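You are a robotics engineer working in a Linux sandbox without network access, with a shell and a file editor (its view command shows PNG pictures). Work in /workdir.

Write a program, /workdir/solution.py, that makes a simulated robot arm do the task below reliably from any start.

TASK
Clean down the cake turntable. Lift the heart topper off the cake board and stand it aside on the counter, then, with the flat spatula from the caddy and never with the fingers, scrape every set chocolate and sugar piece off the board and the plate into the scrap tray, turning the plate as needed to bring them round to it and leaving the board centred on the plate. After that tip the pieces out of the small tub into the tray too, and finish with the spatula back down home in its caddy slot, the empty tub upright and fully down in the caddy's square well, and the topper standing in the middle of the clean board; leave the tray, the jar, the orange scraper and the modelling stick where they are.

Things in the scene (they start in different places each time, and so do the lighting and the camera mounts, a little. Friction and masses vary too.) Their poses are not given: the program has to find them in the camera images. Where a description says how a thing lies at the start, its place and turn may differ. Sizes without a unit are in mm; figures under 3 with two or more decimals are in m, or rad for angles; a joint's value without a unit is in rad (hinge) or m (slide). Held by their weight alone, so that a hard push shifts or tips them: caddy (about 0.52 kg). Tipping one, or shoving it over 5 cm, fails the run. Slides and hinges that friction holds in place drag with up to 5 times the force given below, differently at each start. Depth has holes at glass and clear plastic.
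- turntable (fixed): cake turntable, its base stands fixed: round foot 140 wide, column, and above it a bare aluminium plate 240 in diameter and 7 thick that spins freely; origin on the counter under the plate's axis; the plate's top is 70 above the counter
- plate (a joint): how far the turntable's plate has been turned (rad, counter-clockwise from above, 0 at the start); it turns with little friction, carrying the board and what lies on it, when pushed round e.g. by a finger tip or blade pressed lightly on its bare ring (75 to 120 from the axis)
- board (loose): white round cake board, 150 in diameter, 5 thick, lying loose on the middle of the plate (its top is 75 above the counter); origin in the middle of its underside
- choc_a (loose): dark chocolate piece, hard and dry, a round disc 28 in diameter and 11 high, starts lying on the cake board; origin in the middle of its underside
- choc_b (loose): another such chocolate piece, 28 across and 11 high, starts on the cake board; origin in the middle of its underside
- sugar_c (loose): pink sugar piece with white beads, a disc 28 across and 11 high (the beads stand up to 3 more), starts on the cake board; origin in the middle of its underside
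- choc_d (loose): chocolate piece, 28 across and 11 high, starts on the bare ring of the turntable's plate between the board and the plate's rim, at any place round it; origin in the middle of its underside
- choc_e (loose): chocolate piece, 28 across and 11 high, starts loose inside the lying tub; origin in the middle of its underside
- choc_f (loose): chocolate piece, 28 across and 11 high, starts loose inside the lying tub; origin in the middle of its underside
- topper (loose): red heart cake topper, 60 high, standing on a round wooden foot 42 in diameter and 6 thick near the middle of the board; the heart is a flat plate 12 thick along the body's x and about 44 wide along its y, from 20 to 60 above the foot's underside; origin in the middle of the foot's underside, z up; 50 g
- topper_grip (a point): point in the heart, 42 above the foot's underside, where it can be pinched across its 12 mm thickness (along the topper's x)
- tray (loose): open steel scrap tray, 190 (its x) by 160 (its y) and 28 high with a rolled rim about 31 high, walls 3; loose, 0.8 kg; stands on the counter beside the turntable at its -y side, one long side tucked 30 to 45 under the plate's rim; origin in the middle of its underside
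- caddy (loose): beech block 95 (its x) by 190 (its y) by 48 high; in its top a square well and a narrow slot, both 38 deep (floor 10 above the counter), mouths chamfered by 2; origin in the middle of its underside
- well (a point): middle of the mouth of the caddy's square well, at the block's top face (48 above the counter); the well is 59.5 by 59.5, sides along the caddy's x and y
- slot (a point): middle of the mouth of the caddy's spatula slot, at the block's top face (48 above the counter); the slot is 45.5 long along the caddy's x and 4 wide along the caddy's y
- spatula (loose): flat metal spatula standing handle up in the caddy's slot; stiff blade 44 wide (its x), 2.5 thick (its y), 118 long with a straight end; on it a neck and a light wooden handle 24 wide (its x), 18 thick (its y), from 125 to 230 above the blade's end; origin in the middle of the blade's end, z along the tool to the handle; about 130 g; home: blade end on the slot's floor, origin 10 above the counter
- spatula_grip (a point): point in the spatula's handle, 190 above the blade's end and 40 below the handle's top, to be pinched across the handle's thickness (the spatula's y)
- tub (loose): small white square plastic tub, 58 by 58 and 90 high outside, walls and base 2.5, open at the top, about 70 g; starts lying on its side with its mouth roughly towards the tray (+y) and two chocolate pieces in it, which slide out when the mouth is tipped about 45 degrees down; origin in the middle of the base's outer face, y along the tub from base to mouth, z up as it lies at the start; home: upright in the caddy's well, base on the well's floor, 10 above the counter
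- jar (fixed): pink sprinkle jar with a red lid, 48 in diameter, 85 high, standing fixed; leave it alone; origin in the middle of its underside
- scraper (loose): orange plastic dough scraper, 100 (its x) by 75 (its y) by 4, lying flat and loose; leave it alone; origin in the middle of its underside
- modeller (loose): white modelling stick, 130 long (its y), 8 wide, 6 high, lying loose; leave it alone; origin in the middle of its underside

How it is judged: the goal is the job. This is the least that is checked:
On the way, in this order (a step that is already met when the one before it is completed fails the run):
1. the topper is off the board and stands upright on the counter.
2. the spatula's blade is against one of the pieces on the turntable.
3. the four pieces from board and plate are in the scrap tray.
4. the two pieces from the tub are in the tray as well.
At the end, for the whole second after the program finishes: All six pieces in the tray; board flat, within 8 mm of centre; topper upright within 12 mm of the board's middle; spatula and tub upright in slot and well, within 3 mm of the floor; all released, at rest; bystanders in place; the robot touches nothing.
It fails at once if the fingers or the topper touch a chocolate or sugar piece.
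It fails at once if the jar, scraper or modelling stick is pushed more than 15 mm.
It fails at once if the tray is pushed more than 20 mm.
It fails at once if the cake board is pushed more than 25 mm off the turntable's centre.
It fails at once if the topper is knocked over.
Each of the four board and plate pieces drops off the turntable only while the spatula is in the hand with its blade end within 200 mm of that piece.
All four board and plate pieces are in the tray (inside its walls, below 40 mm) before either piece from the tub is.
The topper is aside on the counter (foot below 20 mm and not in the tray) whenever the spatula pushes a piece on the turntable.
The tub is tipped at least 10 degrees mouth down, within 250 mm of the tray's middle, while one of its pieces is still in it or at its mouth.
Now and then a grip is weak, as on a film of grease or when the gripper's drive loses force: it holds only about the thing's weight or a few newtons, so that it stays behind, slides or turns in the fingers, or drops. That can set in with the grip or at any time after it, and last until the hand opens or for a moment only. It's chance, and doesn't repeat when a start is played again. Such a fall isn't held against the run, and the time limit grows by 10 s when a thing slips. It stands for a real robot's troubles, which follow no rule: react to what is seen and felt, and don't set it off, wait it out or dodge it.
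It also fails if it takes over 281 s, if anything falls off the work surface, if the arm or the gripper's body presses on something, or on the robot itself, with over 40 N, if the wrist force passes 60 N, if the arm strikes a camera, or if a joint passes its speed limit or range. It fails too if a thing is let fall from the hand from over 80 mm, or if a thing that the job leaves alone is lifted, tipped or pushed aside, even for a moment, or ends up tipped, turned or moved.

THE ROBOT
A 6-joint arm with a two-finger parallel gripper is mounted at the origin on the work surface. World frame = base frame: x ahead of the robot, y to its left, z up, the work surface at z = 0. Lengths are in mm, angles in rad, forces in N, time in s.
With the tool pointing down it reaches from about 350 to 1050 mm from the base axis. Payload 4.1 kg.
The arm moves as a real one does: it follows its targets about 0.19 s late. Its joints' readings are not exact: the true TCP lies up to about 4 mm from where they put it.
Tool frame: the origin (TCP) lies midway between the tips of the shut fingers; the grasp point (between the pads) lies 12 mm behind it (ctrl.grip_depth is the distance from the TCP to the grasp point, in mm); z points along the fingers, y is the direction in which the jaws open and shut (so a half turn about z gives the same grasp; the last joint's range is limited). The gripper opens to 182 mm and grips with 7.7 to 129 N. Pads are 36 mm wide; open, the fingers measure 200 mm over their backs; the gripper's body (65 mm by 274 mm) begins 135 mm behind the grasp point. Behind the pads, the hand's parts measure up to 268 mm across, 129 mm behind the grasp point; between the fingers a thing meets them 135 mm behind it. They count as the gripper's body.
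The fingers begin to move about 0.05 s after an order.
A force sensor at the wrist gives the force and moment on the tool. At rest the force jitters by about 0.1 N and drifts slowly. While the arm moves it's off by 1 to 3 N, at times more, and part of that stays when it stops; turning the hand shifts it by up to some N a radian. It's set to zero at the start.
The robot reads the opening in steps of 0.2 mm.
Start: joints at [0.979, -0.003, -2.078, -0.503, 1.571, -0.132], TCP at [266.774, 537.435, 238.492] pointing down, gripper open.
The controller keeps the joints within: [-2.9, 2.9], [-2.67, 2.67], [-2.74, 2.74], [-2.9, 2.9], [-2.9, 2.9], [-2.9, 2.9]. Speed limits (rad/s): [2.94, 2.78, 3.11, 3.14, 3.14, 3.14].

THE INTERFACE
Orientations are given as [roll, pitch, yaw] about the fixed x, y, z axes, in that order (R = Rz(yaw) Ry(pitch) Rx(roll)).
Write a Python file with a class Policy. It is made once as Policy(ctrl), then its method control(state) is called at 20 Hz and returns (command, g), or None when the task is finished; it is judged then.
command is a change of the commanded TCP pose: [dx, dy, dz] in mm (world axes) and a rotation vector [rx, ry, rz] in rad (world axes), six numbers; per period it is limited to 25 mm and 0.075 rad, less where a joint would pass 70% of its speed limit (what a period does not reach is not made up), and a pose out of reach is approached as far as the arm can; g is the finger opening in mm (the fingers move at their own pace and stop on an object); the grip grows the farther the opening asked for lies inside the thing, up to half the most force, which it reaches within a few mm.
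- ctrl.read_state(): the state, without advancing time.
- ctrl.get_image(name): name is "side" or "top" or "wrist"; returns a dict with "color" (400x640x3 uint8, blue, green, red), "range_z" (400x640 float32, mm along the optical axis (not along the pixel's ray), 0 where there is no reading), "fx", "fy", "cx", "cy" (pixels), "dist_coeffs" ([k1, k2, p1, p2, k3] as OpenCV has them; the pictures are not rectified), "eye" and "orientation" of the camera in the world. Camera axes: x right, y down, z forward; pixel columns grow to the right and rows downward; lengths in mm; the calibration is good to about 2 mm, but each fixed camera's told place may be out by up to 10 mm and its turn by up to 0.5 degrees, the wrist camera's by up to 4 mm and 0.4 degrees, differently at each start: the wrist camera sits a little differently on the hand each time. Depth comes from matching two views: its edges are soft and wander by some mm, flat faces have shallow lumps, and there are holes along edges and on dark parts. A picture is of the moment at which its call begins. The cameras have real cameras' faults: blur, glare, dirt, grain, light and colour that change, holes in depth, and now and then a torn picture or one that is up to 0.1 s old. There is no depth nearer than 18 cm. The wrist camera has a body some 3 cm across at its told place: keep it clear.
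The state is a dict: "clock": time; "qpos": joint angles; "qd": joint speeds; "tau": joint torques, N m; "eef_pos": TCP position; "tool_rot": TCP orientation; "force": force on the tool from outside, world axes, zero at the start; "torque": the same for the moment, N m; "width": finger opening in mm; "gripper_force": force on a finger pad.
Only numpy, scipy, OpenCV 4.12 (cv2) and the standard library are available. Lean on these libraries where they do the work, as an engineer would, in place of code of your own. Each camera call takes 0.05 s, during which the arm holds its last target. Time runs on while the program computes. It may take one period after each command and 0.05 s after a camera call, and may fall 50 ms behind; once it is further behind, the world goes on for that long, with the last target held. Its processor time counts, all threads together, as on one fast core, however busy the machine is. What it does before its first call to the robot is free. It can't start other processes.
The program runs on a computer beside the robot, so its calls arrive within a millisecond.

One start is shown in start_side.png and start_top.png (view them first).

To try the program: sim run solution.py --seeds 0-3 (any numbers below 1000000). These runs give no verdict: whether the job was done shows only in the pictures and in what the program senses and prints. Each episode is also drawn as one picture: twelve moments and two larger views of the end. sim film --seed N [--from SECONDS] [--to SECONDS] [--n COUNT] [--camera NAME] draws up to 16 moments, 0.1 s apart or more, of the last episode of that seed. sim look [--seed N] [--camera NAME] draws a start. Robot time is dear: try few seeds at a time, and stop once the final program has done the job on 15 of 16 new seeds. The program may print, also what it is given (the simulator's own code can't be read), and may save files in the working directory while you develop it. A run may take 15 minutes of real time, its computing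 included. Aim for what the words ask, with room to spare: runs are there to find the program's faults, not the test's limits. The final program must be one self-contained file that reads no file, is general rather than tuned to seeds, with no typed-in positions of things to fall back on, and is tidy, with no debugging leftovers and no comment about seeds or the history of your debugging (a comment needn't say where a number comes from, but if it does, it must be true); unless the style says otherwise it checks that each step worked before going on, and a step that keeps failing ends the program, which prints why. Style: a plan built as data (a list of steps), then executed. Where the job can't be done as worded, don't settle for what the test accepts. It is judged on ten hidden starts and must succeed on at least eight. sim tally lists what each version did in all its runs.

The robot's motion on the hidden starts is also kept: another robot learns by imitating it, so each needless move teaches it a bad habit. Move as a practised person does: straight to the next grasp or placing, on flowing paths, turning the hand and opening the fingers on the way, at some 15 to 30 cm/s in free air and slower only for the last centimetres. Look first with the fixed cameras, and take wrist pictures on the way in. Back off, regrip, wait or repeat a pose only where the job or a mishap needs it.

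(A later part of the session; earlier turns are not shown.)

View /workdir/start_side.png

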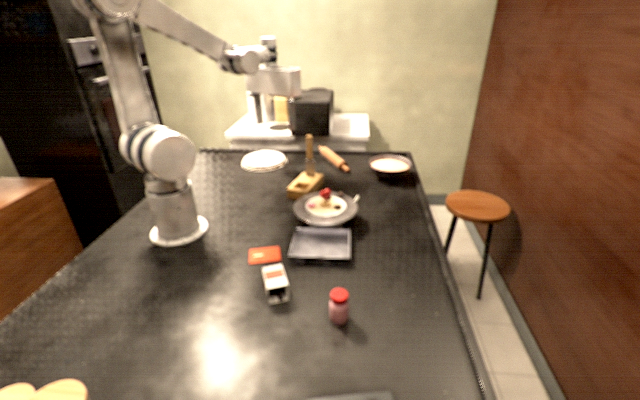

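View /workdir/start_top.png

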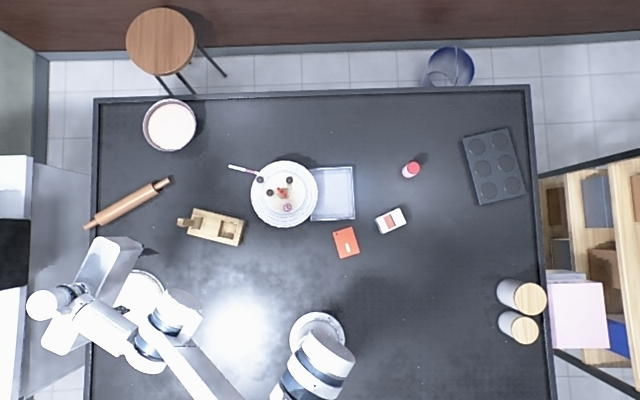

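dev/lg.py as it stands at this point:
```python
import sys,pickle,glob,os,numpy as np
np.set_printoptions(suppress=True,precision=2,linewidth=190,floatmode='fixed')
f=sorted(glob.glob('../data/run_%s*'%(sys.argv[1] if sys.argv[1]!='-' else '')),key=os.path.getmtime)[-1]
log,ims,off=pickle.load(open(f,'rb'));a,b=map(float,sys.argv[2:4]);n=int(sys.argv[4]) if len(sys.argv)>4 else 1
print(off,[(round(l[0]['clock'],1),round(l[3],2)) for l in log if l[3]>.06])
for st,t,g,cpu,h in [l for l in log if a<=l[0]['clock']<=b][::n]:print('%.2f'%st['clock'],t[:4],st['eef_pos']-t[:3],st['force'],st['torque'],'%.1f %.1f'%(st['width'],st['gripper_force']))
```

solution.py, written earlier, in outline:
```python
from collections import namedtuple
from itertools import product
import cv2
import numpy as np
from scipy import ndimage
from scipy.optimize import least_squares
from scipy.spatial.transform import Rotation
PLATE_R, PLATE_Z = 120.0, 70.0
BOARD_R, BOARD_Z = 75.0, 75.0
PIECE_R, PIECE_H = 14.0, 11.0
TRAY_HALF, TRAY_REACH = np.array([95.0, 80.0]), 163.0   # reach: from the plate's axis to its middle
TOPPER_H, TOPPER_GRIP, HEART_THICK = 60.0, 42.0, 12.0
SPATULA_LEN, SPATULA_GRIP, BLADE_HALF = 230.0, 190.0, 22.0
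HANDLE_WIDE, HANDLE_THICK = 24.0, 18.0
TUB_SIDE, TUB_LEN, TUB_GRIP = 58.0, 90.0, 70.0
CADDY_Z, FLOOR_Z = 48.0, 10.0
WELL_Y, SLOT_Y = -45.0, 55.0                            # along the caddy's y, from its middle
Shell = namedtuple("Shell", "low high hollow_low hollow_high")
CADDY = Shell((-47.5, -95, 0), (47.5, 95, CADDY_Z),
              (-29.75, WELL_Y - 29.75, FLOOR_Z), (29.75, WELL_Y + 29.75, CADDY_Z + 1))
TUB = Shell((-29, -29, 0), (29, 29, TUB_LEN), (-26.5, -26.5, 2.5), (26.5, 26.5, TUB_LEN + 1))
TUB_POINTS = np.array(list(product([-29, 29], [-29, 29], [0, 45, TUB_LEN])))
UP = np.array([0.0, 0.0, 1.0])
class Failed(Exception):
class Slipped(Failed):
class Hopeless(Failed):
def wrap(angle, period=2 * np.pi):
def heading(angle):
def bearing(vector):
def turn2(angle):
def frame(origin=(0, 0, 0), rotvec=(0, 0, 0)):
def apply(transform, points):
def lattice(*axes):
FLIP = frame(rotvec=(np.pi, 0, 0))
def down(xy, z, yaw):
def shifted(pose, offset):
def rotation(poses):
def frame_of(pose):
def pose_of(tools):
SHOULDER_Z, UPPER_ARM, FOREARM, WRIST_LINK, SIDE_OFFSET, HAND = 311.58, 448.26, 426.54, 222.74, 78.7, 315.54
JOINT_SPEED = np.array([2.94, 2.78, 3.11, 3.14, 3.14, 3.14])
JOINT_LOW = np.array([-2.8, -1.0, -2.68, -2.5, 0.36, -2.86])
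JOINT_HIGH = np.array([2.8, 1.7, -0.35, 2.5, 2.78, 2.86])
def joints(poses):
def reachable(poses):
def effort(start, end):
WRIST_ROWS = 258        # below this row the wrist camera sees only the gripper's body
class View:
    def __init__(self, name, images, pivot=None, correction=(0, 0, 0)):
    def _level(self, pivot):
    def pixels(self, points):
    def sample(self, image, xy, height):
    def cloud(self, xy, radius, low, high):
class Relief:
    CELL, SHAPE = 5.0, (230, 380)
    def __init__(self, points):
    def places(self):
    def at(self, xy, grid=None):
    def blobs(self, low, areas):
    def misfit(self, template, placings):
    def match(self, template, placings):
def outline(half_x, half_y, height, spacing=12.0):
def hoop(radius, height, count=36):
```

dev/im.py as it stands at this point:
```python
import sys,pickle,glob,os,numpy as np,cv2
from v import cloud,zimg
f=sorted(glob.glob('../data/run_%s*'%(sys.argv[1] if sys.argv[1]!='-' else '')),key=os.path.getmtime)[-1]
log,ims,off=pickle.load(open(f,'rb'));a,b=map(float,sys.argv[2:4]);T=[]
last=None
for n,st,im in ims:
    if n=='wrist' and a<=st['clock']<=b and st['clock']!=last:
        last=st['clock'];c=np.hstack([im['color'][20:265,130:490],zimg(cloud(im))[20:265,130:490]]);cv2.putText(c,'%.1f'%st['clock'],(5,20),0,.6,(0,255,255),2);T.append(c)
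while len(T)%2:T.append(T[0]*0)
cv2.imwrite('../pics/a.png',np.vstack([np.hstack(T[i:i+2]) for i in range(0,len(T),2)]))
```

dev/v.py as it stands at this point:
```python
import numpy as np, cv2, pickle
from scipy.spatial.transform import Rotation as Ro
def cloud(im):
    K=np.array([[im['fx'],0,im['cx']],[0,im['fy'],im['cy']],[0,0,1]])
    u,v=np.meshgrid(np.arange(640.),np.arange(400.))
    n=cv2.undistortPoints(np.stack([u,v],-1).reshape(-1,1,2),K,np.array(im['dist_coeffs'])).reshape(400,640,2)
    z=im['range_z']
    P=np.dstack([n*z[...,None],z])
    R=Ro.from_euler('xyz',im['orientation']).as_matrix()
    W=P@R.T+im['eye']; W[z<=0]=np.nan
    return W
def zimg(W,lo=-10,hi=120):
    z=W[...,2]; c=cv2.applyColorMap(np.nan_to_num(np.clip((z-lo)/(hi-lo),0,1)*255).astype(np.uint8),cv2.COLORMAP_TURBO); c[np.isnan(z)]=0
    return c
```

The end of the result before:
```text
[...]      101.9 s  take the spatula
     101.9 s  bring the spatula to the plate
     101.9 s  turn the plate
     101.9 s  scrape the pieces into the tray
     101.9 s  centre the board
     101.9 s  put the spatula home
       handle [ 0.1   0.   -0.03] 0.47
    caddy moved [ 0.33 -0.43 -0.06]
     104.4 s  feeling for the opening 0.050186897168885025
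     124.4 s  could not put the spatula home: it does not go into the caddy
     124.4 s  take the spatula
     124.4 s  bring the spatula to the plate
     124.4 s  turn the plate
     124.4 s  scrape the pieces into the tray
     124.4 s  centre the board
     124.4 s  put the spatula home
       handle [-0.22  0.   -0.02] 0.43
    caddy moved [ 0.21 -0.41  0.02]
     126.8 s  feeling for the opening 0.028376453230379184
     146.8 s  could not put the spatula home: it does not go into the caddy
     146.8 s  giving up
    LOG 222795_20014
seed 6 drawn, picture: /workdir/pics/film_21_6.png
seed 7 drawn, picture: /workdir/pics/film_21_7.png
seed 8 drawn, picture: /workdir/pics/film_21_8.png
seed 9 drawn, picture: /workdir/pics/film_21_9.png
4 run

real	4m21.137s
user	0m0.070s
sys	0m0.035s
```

```bash
cd /workdir/dev; cat > h4.py <<'E'
import sys;sys.path.insert(0,'..')
from solution import *
import pickle,glob,os
np.set_printoptions(suppress=True,precision=2,linewidth=190,floatmode='fixed')
def TT(st):return frame(st['eef_pos'],Rotation.from_euler('xyz',st['tool_rot']).as_rotvec())
log,ims,off=pickle.load(open(glob.glob('../data/run_*'+sys.argv[1]+'*')[0],'rb'))
i0=next(i for i,l in enumerate(log) if l[4] and 15<l[4]<20);G=TT(log[i0][0]);b0=apply(G,(0,0,179));yaw=log[i0][1][3];R=turn2(yaw)
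rel=lambda st:np.r_[(apply(TT(st),(0,0,179))-b0)[:2]@R,(apply(TT(st),(0,0,179))-b0)[2]]
print('grasp: read-target',(b0-log[i0][1][:3])[:2]@R)
for l in log[i0-6:i0+26:2]:print('  out %.2f'%l[0]['clock'],rel(l[0]),l[0]['torque'][:2]@R)
a,b,n=float(sys.argv[2]),float(sys.argv[3]),int(sys.argv[4])
for l in [l for l in log if a<l[0]['clock']<b][::n]:print('%.2f'%l[0]['clock'],rel(l[0]),(l[1][:2]-l[0]['eef_pos'][:2])@R,'%.2f'%(l[1][2]-l[0]['eef_pos'][2]),l[0]['force'],l[0]['torque'][:2]@R)
E
python3 h4.py 20017 34.4 42 4; python3 h4.py 20016 41.4 42.3 3; python3 h4.py 20014 36.6 37.2 2;  python3 h4.py 20013 39 40.4 2
```

```text
grasp: read-target [0.40 0.15]
  out 12.84 [-0.95 -0.40 -0.36] [-0.05  0.01]
  out 12.94 [-0.14  0.01  0.01] [-0.06  0.03]
  out 13.04 [-0.00  0.06  0.01] [-0.09  0.03]
  out 13.14 [0.00 0.00 0.00] [-0.38 -0.06]
  out 13.29 [-0.04  0.01 -0.02] [-0.38 -0.05]
  out 13.39 [-0.00  0.01  0.01] [-0.38 -0.07]
  out 13.49 [-0.98 -0.44  0.34] [ 0.04 -0.34]
  out 13.59 [-0.74 -0.31  3.25] [-0.07 -0.02]
  out 13.69 [0.12 0.06 6.98] [-0.42  0.03]
  out 13.79 [-0.15 -0.04 10.50] [-0.23  0.01]
  out 13.89 [-0.22 -0.05 15.64] [-0.20  0.03]
  out 13.99 [ 0.03  0.03 21.91] [-0.33  0.03]
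  out 14.09 [-0.28 -0.08 28.50] [-0.17  0.00]
  out 14.19 [-0.89 -0.39 37.51] [-0.08 -0.13]
  out 14.29 [-0.64 -0.26 50.36] [-0.07  0.03]
  out 14.39 [ 0.07  0.08 64.52] [0.08 0.09]
34.44 [-0.84 -0.41 44.12] [0.27 0.16] -2.80 [-0.02 -2.67 -1.61] [-0.05  0.01]
34.64 [-0.33 -0.12 41.83] [-0.04 -0.03] -3.11 [-0.17 -2.87 -1.24] [-0.07  0.01]
34.84 [-0.38 -0.15 39.13] [-0.01 -0.00] -3.01 [-0.35 -3.08 -1.47] [-0.06  0.03]
35.04 [ 0.65  0.39 37.85] [-0.00 -1.10] 0.93 [-2.72 -4.96 10.56] [-0.80  1.26]
35.24 [ 0.68  0.39 37.89] [-0.02 -1.10] 0.94 [-2.69 -4.89 10.66] [-0.78  1.26]
35.44 [ 0.68  0.37 37.87] [-0.02 -1.10] 0.94 [-2.77 -4.94 10.65] [-0.78  1.26]
35.64 [ 0.67  0.38 37.88] [-0.02 -1.10] 0.95 [-2.63 -4.97 10.68] [-0.78  1.26]
35.84 [ 0.69  0.37 37.88] [-0.03 -1.10] 0.94 [-2.63 -4.94 10.63] [-0.80  1.26]
36.04 [ 0.70  0.37 37.91] [-0.03 -1.10] 0.93 [-2.70 -4.92 10.56] [-0.78  1.25]
36.24 [ 0.70  0.37 37.89] [-0.03 -1.10] 0.93 [-2.61 -5.08 10.57] [-0.78  1.24]
36.44 [ 0.67  0.39 37.89] [-0.02 -1.10] 0.93 [-2.71 -5.01 10.56] [-0.78  1.24]
36.64 [ 0.73  0.40 37.92] [-0.05 -1.10] 0.93 [-2.73 -4.97 10.58] [-0.78  1.25]
36.84 [ 0.71  0.39 37.91] [-0.04 -1.10] 0.94 [-2.78 -4.98 10.65] [-0.78  1.25]
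37.04 [ 0.71  0.36 37.89] [-0.04 -1.10] 0.94 [-2.77 -5.01 10.59] [-0.80  1.25]
37.24 [ 0.69  0.38 37.90] [-0.03 -1.10] 0.94 [-2.71 -5.02 10.62] [-0.78  1.25]
37.44 [ 0.70  0.37 37.90] [-0.04 -1.10] 0.94 [-2.68 -4.98 10.65] [-0.78  1.24]
37.64 [ 0.70  0.41 37.92] [-0.03  1.10] 0.93 [-2.68 -4.94 10.54] [-0.80  1.26]
37.84 [ 0.68  0.38 37.89] [-0.02  1.10] 0.94 [-2.77 -5.15 10.60] [-0.79  1.26]
38.04 [ 0.68  0.38 37.90] [-0.02  1.10] 0.95 [-2.83 -5.12 10.66] [-0.79  1.24]
38.24 [ 0.68  0.38 37.88] [-0.02  1.10] 0.94 [-2.69 -5.03 10.64] [-0.78  1.25]
38.44 [ 0.71  0.38 37.91] [-0.04  1.10] 0.94 [-2.81 -4.90 10.65] [-0.79  1.24]
38.64 [ 0.69  0.38 37.88] [-0.02  1.10] 0.94 [-2.77 -5.11 10.62] [-0.79  1.24]
38.84 [ 0.68  0.37 37.88] [-0.02  1.10] 0.94 [-2.72 -4.97 10.63] [-0.79  1.24]
39.04 [ 0.70  0.38 37.91] [-0.03  1.10] 0.93 [-2.56 -5.02 10.51] [-0.78  1.24]
39.24 [ 0.68  0.39 37.89] [-0.02  1.10] 0.94 [-2.72 -4.93 10.59] [-0.78  1.25]
39.44 [ 0.71  0.38 37.91] [-0.04  1.10] 0.93 [-2.73 -5.04 10.52] [-0.79  1.26]
39.64 [ 0.71  0.36 37.89] [-0.04  1.10] 0.96 [-2.61 -4.90 10.78] [-0.78  1.24]
39.84 [ 0.73  0.36 37.91] [-0.05  1.10] 0.94 [-2.59 -4.98 10.64] [-0.78  1.25]
40.04 [ 0.70  0.35 37.88] [-0.02 -1.10] 0.95 [-2.72 -4.98 10.74] [-0.78  1.24]
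40.24 [ 0.68  0.38 37.88] [-0.01 -1.10] 0.94 [-2.64 -4.94 10.59] [-0.78  1.24]
40.44 [ 0.70  0.37 37.89] [-0.02 -1.10] 0.93 [-2.68 -4.98 10.57] [-0.78  1.23]
40.64 [ 0.68  0.37 37.89] [-0.01 -1.10] 0.95 [-2.65 -4.95 10.69] [-0.79  1.25]
40.84 [ 0.72  0.40 37.92] [-0.02 -1.10] 0.93 [-2.65 -4.93 10.55] [-0.79  1.24]
41.04 [ 0.71  0.39 37.91] [-0.02 -1.10] 0.94 [-2.58 -5.01 10.59] [-0.79  1.25]
41.24 [ 0.69  0.37 37.89] [-0.02 -1.10] 0.95 [-2.60 -5.04 10.68] [-0.78  1.26]
41.44 [ 0.69  0.39 37.90] [-0.02 -1.10] 0.95 [-2.69 -5.06 10.70] [-0.77  1.26]
41.64 [ 0.69  0.38 37.90] [-0.02 -1.10] 0.93 [-2.70 -4.97 10.54] [-0.78  1.25]
41.84 [ 0.69  0.37 37.89] [-0.02 -1.10] 0.94 [-2.79 -4.99 10.66] [-0.79  1.24]
grasp: read-target [0.10 0.44]
  out 12.59 [-0.64 -0.84 -0.39] [-0.00  0.02]
  out 12.69 [-0.10 -0.08 -0.01] [-0.00  0.01]
  out 12.79 [-0.01  0.03  0.02] [-0.01 -0.00]
  out 12.89 [0.00 0.00 0.00] [-0.07 -0.10]
  out 13.04 [-0.02 -0.01 -0.02] [-0.06 -0.10]
  out 13.14 [-0.04 -0.02 -0.02] [-0.05 -0.11]
  out 13.24 [-0.65 -0.88  0.40] [-0.04  0.01]
  out 13.34 [-0.56 -0.76  3.21] [-0.00  0.02]
  out 13.44 [0.16 0.26 7.10] [-0.17  0.07]
  out 13.54 [ 0.61 -0.29 10.64] [ 0.01 -0.00]
  out 13.64 [ 0.64 -0.57 15.66] [0.01 0.02]
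  out 13.74 [ 0.80 -0.36 21.91] [-0.00  0.02]
  out 13.84 [ 0.61 -0.57 28.53] [-0.01  0.00]
  out 13.94 [ 0.08 -1.34 37.33] [0.04 0.03]
  out 14.04 [ 0.27 -1.11 50.01] [0.00 0.01]
  out 14.14 [ 0.66 -0.54 64.10] [ 0.03 -0.00]
41.44 [ 0.16 -0.53 42.56] [-0.17  0.06] -3.10 [-1.99  7.94 -1.41] [-0.00  0.00]
41.59 [ 0.13 -0.54 40.57] [-0.14  0.07] -3.06 [-1.85  8.00 -1.40] [0.01 0.00]
41.74 [ 0.10 -0.55 38.56] [-0.12  0.07] -3.00 [-2.37  8.25 -1.03] [0.01 0.02]
41.89 [ 0.84  0.41 37.59] [-0.61 -0.57] 0.10 [-4.71  5.65 11.54] [-1.30  0.79]
42.04 [ 0.97  0.55 37.53] [ 0.01 -1.10] 1.19 [-4.59  5.62 12.35] [-1.47  0.91]
42.19 [ 0.98  0.58 37.57] [ 0.00 -1.10] 1.19 [-4.86  5.59 12.36] [-1.46  0.89]
grasp: read-target [0.65 0.24]
  out 14.93 [-0.74 -0.81 -0.41] [0.02 0.00]
  out 15.03 [-0.15 -0.22 -0.09] [ 0.00 -0.01]
  out 15.13 [0.03 0.01 0.05] [ 0.02 -0.10]
  out 15.23 [0.00 0.00 0.00] [ 0.07 -0.04]
  out 15.38 [ 0.01 -0.03 -0.01] [ 0.05 -0.05]
  out 15.48 [-0.00 -0.02 -0.01] [ 0.04 -0.04]
  out 15.58 [-0.72 -0.80  0.15] [ 0.07 -0.11]
  out 15.68 [-1.01 -1.13  2.63] [-0.02 -0.25]
  out 15.78 [-0.09 -0.17  6.74] [ 0.05 -0.03]
  out 15.88 [-0.09 -0.13 10.56] [ 0.02 -0.02]
  out 15.98 [-0.22 -0.27 15.62] [ 0.00 -0.01]
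  out 16.08 [-0.04 -0.11 21.85] [ 0.02 -0.01]
  out 16.18 [-0.28 -0.33 28.43] [ 0.03 -0.02]
  out 16.28 [-0.87 -0.95 37.35] [ 0.01 -0.11]
  out 16.38 [-0.62 -0.65 50.32] [ 0.00 -0.02]
  out 16.48 [-0.05 -0.08 64.59] [ 0.02 -0.02]
36.63 [-0.59 -0.18 41.56] [-0.03 -0.04] -3.12 [-3.65 -2.74 -1.90] [ 0.02 -0.03]
36.73 [-0.59 -0.21 40.21] [-0.04 -0.02] -3.07 [-3.69 -2.30 -1.74] [ 0.01 -0.02]
36.83 [-0.64 -0.22 38.87] [-0.00 -0.01] -3.03 [-3.24 -2.65 -1.39] [ 0.03 -0.01]
36.93 [-0.35  0.12 37.87] [-0.18 -0.24] 1.50 [-4.42 -2.99  6.60] [-0.44  0.39]
37.03 [ 0.23  0.65 37.72] [-0.00 -1.10] 0.96 [-6.14 -4.45 10.50] [-1.17  0.97]
37.13 [ 0.23  0.65 37.74] [ 0.00 -1.10] 0.98 [-6.15 -4.29 10.64] [-1.15  0.98]
grasp: read-target [0.50 0.30]
  out 12.72 [-0.99 -0.62 -0.48] [-0.12 -0.10]
  out 12.82 [-0.22 -0.12 -0.10] [-0.12 -0.09]
  out 12.92 [0.03 0.02 0.05] [-0.11 -0.09]
  out 13.02 [0.00 0.00 0.00] [-0.19 -0.15]
  out 13.17 [0.03 0.02 0.02] [-0.20 -0.15]
  out 13.27 [0.02 0.02 0.02] [-0.20 -0.15]
  out 13.37 [-0.96 -0.58  0.14] [ 0.04 -0.48]
  out 13.47 [-1.26 -0.80  2.65] [-0.15 -0.37]
  out 13.57 [-0.24 -0.11  6.66] [-0.14 -0.10]
  out 13.67 [-0.19 -0.09 10.49] [-0.15 -0.09]
  out 13.77 [-0.38 -0.21 15.51] [-0.13 -0.06]
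  out 13.87 [-0.13 -0.09 21.78] [-0.12 -0.13]
  out 13.97 [-0.38 -0.26 28.36] [-0.12 -0.10]
  out 14.07 [-1.08 -0.69 37.28] [-0.14 -0.21]
  out 14.17 [-0.82 -0.50 50.11] [-0.13 -0.09]
  out 14.27 [-0.14 -0.08 64.29] [-0.12 -0.10]
39.02 [-0.60 -0.73 43.92] [0.05 0.28] -2.81 [ 2.43 -4.34 -1.39] [-0.13 -0.07]
39.12 [-0.35 -0.57 42.86] [-0.10  0.18] -3.04 [ 1.96 -4.54 -1.41] [-0.12 -0.07]
39.22 [-0.29 -0.49 41.64] [-0.13  0.12] -3.12 [ 2.52 -4.96 -1.31] [-0.13 -0.08]
39.32 [-0.30 -0.52 40.29] [-0.13  0.15] -3.07 [ 2.45 -4.75 -1.67] [-0.13 -0.09]
39.42 [-0.33 -0.53 38.95] [-0.11  0.15] -3.03 [ 1.89 -4.79 -1.30] [-0.11 -0.09]
39.52 [-0.32 -0.55 37.63] [-0.11  0.16] -3.01 [ 2.36 -4.80 -1.19] [-0.13 -0.06]
39.62 [-0.34 -0.56 36.29] [-0.10  0.17] -2.98 [ 2.05 -5.35 -1.42] [-0.15 -0.08]
39.72 [-0.35 -0.56 34.98] [-0.10  0.17] -4.31 [ 2.19 -4.60 -1.92] [-0.12 -0.07]
39.82 [-0.25 -0.47 33.67] [-0.17  0.12] -7.00 [ 2.51 -4.87 -1.08] [-0.15 -0.08]
39.92 [ 0.04 -0.31 31.48] [-0.34  0.01] -8.81 [ 2.84 -4.88 -1.17] [-0.35 -0.08]
40.02 [-0.16 -0.43 27.81] [-0.21  0.09] -9.14 [ 3.02 -5.43 -1.34] [-0.21 -0.10]
40.12 [-0.40 -0.58 23.64] [-0.07  0.18] -8.98 [ 3.21 -4.77 -1.23] [-0.13 -0.09]
40.22 [-0.47 -0.61 19.60] [-0.02  0.19] -8.93 [ 2.15 -4.82 -0.95] [-0.11 -0.08]
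40.32 [-0.42 -0.58 15.67] [-0.06  0.17] -9.00 [ 1.92 -4.86 -0.88] [-0.12 -0.08]
```

```bash
cd /workdir/dev; sed -i "s/^import sys,pickle,glob,os,numpy as np,cv2/&/; s/run_%s\*'/run_*%s*'/" im.py lg.py; sed -i "s/    z=im\['range_z'\]/    z=im['range_z'].astype(np.float32)/" v.py; python3 im.py 20014 17 33; cat > pk.py <<'E'
import sys,pickle,glob,numpy as np
for f in sys.argv[1:]:
    log,ims,off=pickle.load(open(glob.glob('../data/run_*'+f+'*')[0],'rb'));F=np.array([l[0]['force'] for l in log]);t=np.array([l[0]['clock'] for l in log])
    from scipy.ndimage import median_filter,maximum_filter1d
    d=np.abs(F[:,2]-np.median(F[:,2]));k=(d==maximum_filter1d(d,21))&(d>12)
    print(f,[(round(a,1),round(b)) for a,b in zip(t[k].tolist(),d[k].tolist())][:14], 'cpu',[(round(l[0]['clock'],1),round(l[3],2)) for l in log if l[3]>.12])
E
python3 pk.py 20013 20016; python3 lg.py 20016 17.5 21.5 3
```

View /workdir/pics/a.png

```text
20013 [(8.7, 40), (18.1, 21), (19.1, 12), (20.6, 31), (47.7, 16)] cpu [(0.1, 0.89), (11.4, 0.14), (15.9, 0.17), (21.4, 0.13), (27.8, 0.13), (35.5, 0.15), (45.8, 0.12), (48.0, 0.16), (49.9, 0.14), (51.9, 0.27), (53.4, 0.13), (55.4, 0.31), (58.9, 0.13), (60.5, 0.12)]
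20016 [(8.4, 37), (18.6, 33), (19.4, 26), (21.1, 23), (43.0, 13), (44.2, 13), (45.3, 13), (46.7, 13), (47.3, 13), (48.4, 13), (49.1, 13), (50.2, 13), (51.3, 13), (52.3, 13)] cpu [(0.1, 0.99), (11.2, 0.15), (16.2, 0.16), (22.9, 0.13), (26.4, 0.12), (33.0, 0.14), (37.4, 0.16), (64.3, 0.13), (74.2, 0.16), (79.9, 0.15)]
[0.99 1.25 0.00] [(0.1, 0.99), (5.3, 0.09), (11.2, 0.15), (16.2, 0.16), (22.9, 0.13), (26.4, 0.12), (29.4, 0.08), (33.0, 0.14), (37.4, 0.16), (40.6, 0.08), (59.4, 0.12), (64.3, 0.13), (66.3, 0.06), (74.2, 0.16), (79.9, 0.15), (85.2, 0.06)]
17.54 [470.65  64.30 255.89   0.26] [-0.91  0.17  6.24] [-2.72  4.16 -1.34] [ 0.01 -0.00 -0.06] 17.8 64.4
17.69 [470.65  64.30 254.24   0.26] [-0.85  0.12  2.34] [-2.63  4.84 -1.44] [ 0.00  0.01 -0.07] 17.8 64.4
17.84 [470.65  64.30 252.59   0.26] [-0.11  0.06  2.58] [-2.29  4.64 -1.47] [ 0.01  0.01 -0.06] 17.8 64.4
17.99 [470.65  64.30 250.94   0.26] [0.03 0.03 2.68] [-2.39  4.40 -1.13] [ 0.00  0.02 -0.05] 17.8 64.4
18.14 [470.65  64.30 249.29   0.26] [ 0.01 -0.00  2.59] [-2.55  4.52 -1.35] [ 0.01  0.01 -0.05] 17.8 64.4
18.29 [470.65  64.30 252.22   0.26] [ 0.51 -0.01 -1.50] [-3.32  4.96  6.62] [ 0.11  0.74 -0.08] 17.8 64.4
18.44 [472.34  64.71 250.78   0.24] [-0.68 -0.40 -0.12] [-3.92  5.53 10.44] [ 0.38  0.98 -0.11] 17.8 64.4
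18.59 [481.24  66.50 252.26   0.15] [-9.46 -2.19 -1.69] [-4.00  5.73 22.48] [ 0.36  1.00 -0.04] 17.8 64.4
18.74 [493.82  67.60 252.55   0.02] [-17.78  -3.36  -2.03] [-4.22  6.57 25.15] [1.05 0.75 0.03] 17.8 64.5
18.89 [506.48  67.05 252.13  -0.11] [-20.90  -3.03  -1.68] [-3.60 10.23 22.44] [2.00 0.71 0.04] 17.8 64.7
19.04 [518.98  64.92 252.38  -0.24] [-20.81  -0.93  -2.04] [-4.49 11.30 25.19] [ 2.56  0.75 -0.09] 17.8 64.8
19.19 [531.07  61.13 252.14  -0.37] [-20.58   2.44  -1.85] [-4.09 11.26 23.76] [ 1.85  0.57 -0.11] 17.8 64.6
19.34 [542.59  55.85 252.28  -0.50] [-20.14   7.04  -2.00] [-2.39  6.86 24.92] [-0.34  0.76 -0.04] 17.8 64.5
19.49 [553.33  49.11 252.04  -0.62] [-19.15  10.00  -1.80] [-2.94  8.40 23.33] [-0.64  0.68 -0.01] 17.8 64.5
19.64 [563.10  41.04 252.07  -0.75] [-17.80  12.31  -1.90] [-2.45  9.27 24.14] [-0.29  0.50  0.04] 17.8 64.5
19.79 [571.78  31.80 251.90  -0.88] [-16.07  14.33  -1.74] [-1.65  9.14 22.89] [-0.01  0.32  0.02] 17.8 64.5
19.94 [579.15  21.49 251.78  -1.01] [-14.13  16.23  -1.66] [-0.26 11.17 22.29] [0.24 0.03 0.08] 17.8 64.5
20.09 [585.15  10.33 251.99  -1.14] [-11.91  17.78  -1.87] [ 1.18 12.66 23.88] [ 0.44 -0.24  0.08] 17.8 64.5
20.24 [589.66  -1.52 251.47  -1.27] [-9.58 19.05 -1.39] [ 3.35 11.99 20.22] [ 0.55 -0.61  0.07] 17.8 64.5
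20.39 [592.59 -13.85 251.67  -1.40] [-6.98 20.01 -1.59] [ 3.45 11.23 21.78] [ 0.61 -0.82  0.07] 17.8 64.5
20.54 [593.94 -26.45 251.45  -1.53] [-4.46 20.60 -1.42] [ 4.59 13.20 20.43] [ 0.65 -1.22  0.08] 17.8 64.6
20.69 [593.59 -39.12 251.48  -1.66] [-1.68 20.83 -1.45] [ 7.16 12.98 20.66] [ 0.58 -1.47  0.07] 17.8 64.6
20.84 [591.66 -51.65 251.36  -1.79] [ 0.96 20.75 -1.31] [ 8.98 12.58 19.60] [ 0.42 -1.80  0.07] 17.8 64.6
20.99 [588.11 -63.82 251.39  -1.92] [ 3.83 20.22 -1.35] [ 8.26 10.84 19.90] [ 0.26 -1.72  0.06] 17.8 64.6
21.14 [583.01 -75.42 251.73  -2.05] [ 7.85 19.13 -1.71] [ 6.48 11.98 22.64] [ 0.52 -0.06  0.07] 17.8 64.5
21.29 [576.49 -86.29 250.48  -2.18] [11.94 17.66 -0.32] [ 5.99 12.28 11.95] [0.99 0.44 0.08] 17.8 64.5
21.44 [568.57 -96.19 250.97  -2.31] [14.38 16.14 -0.87] [ 6.92 12.01 16.17] [0.73 0.47 0.12] 17.8 64.5
```

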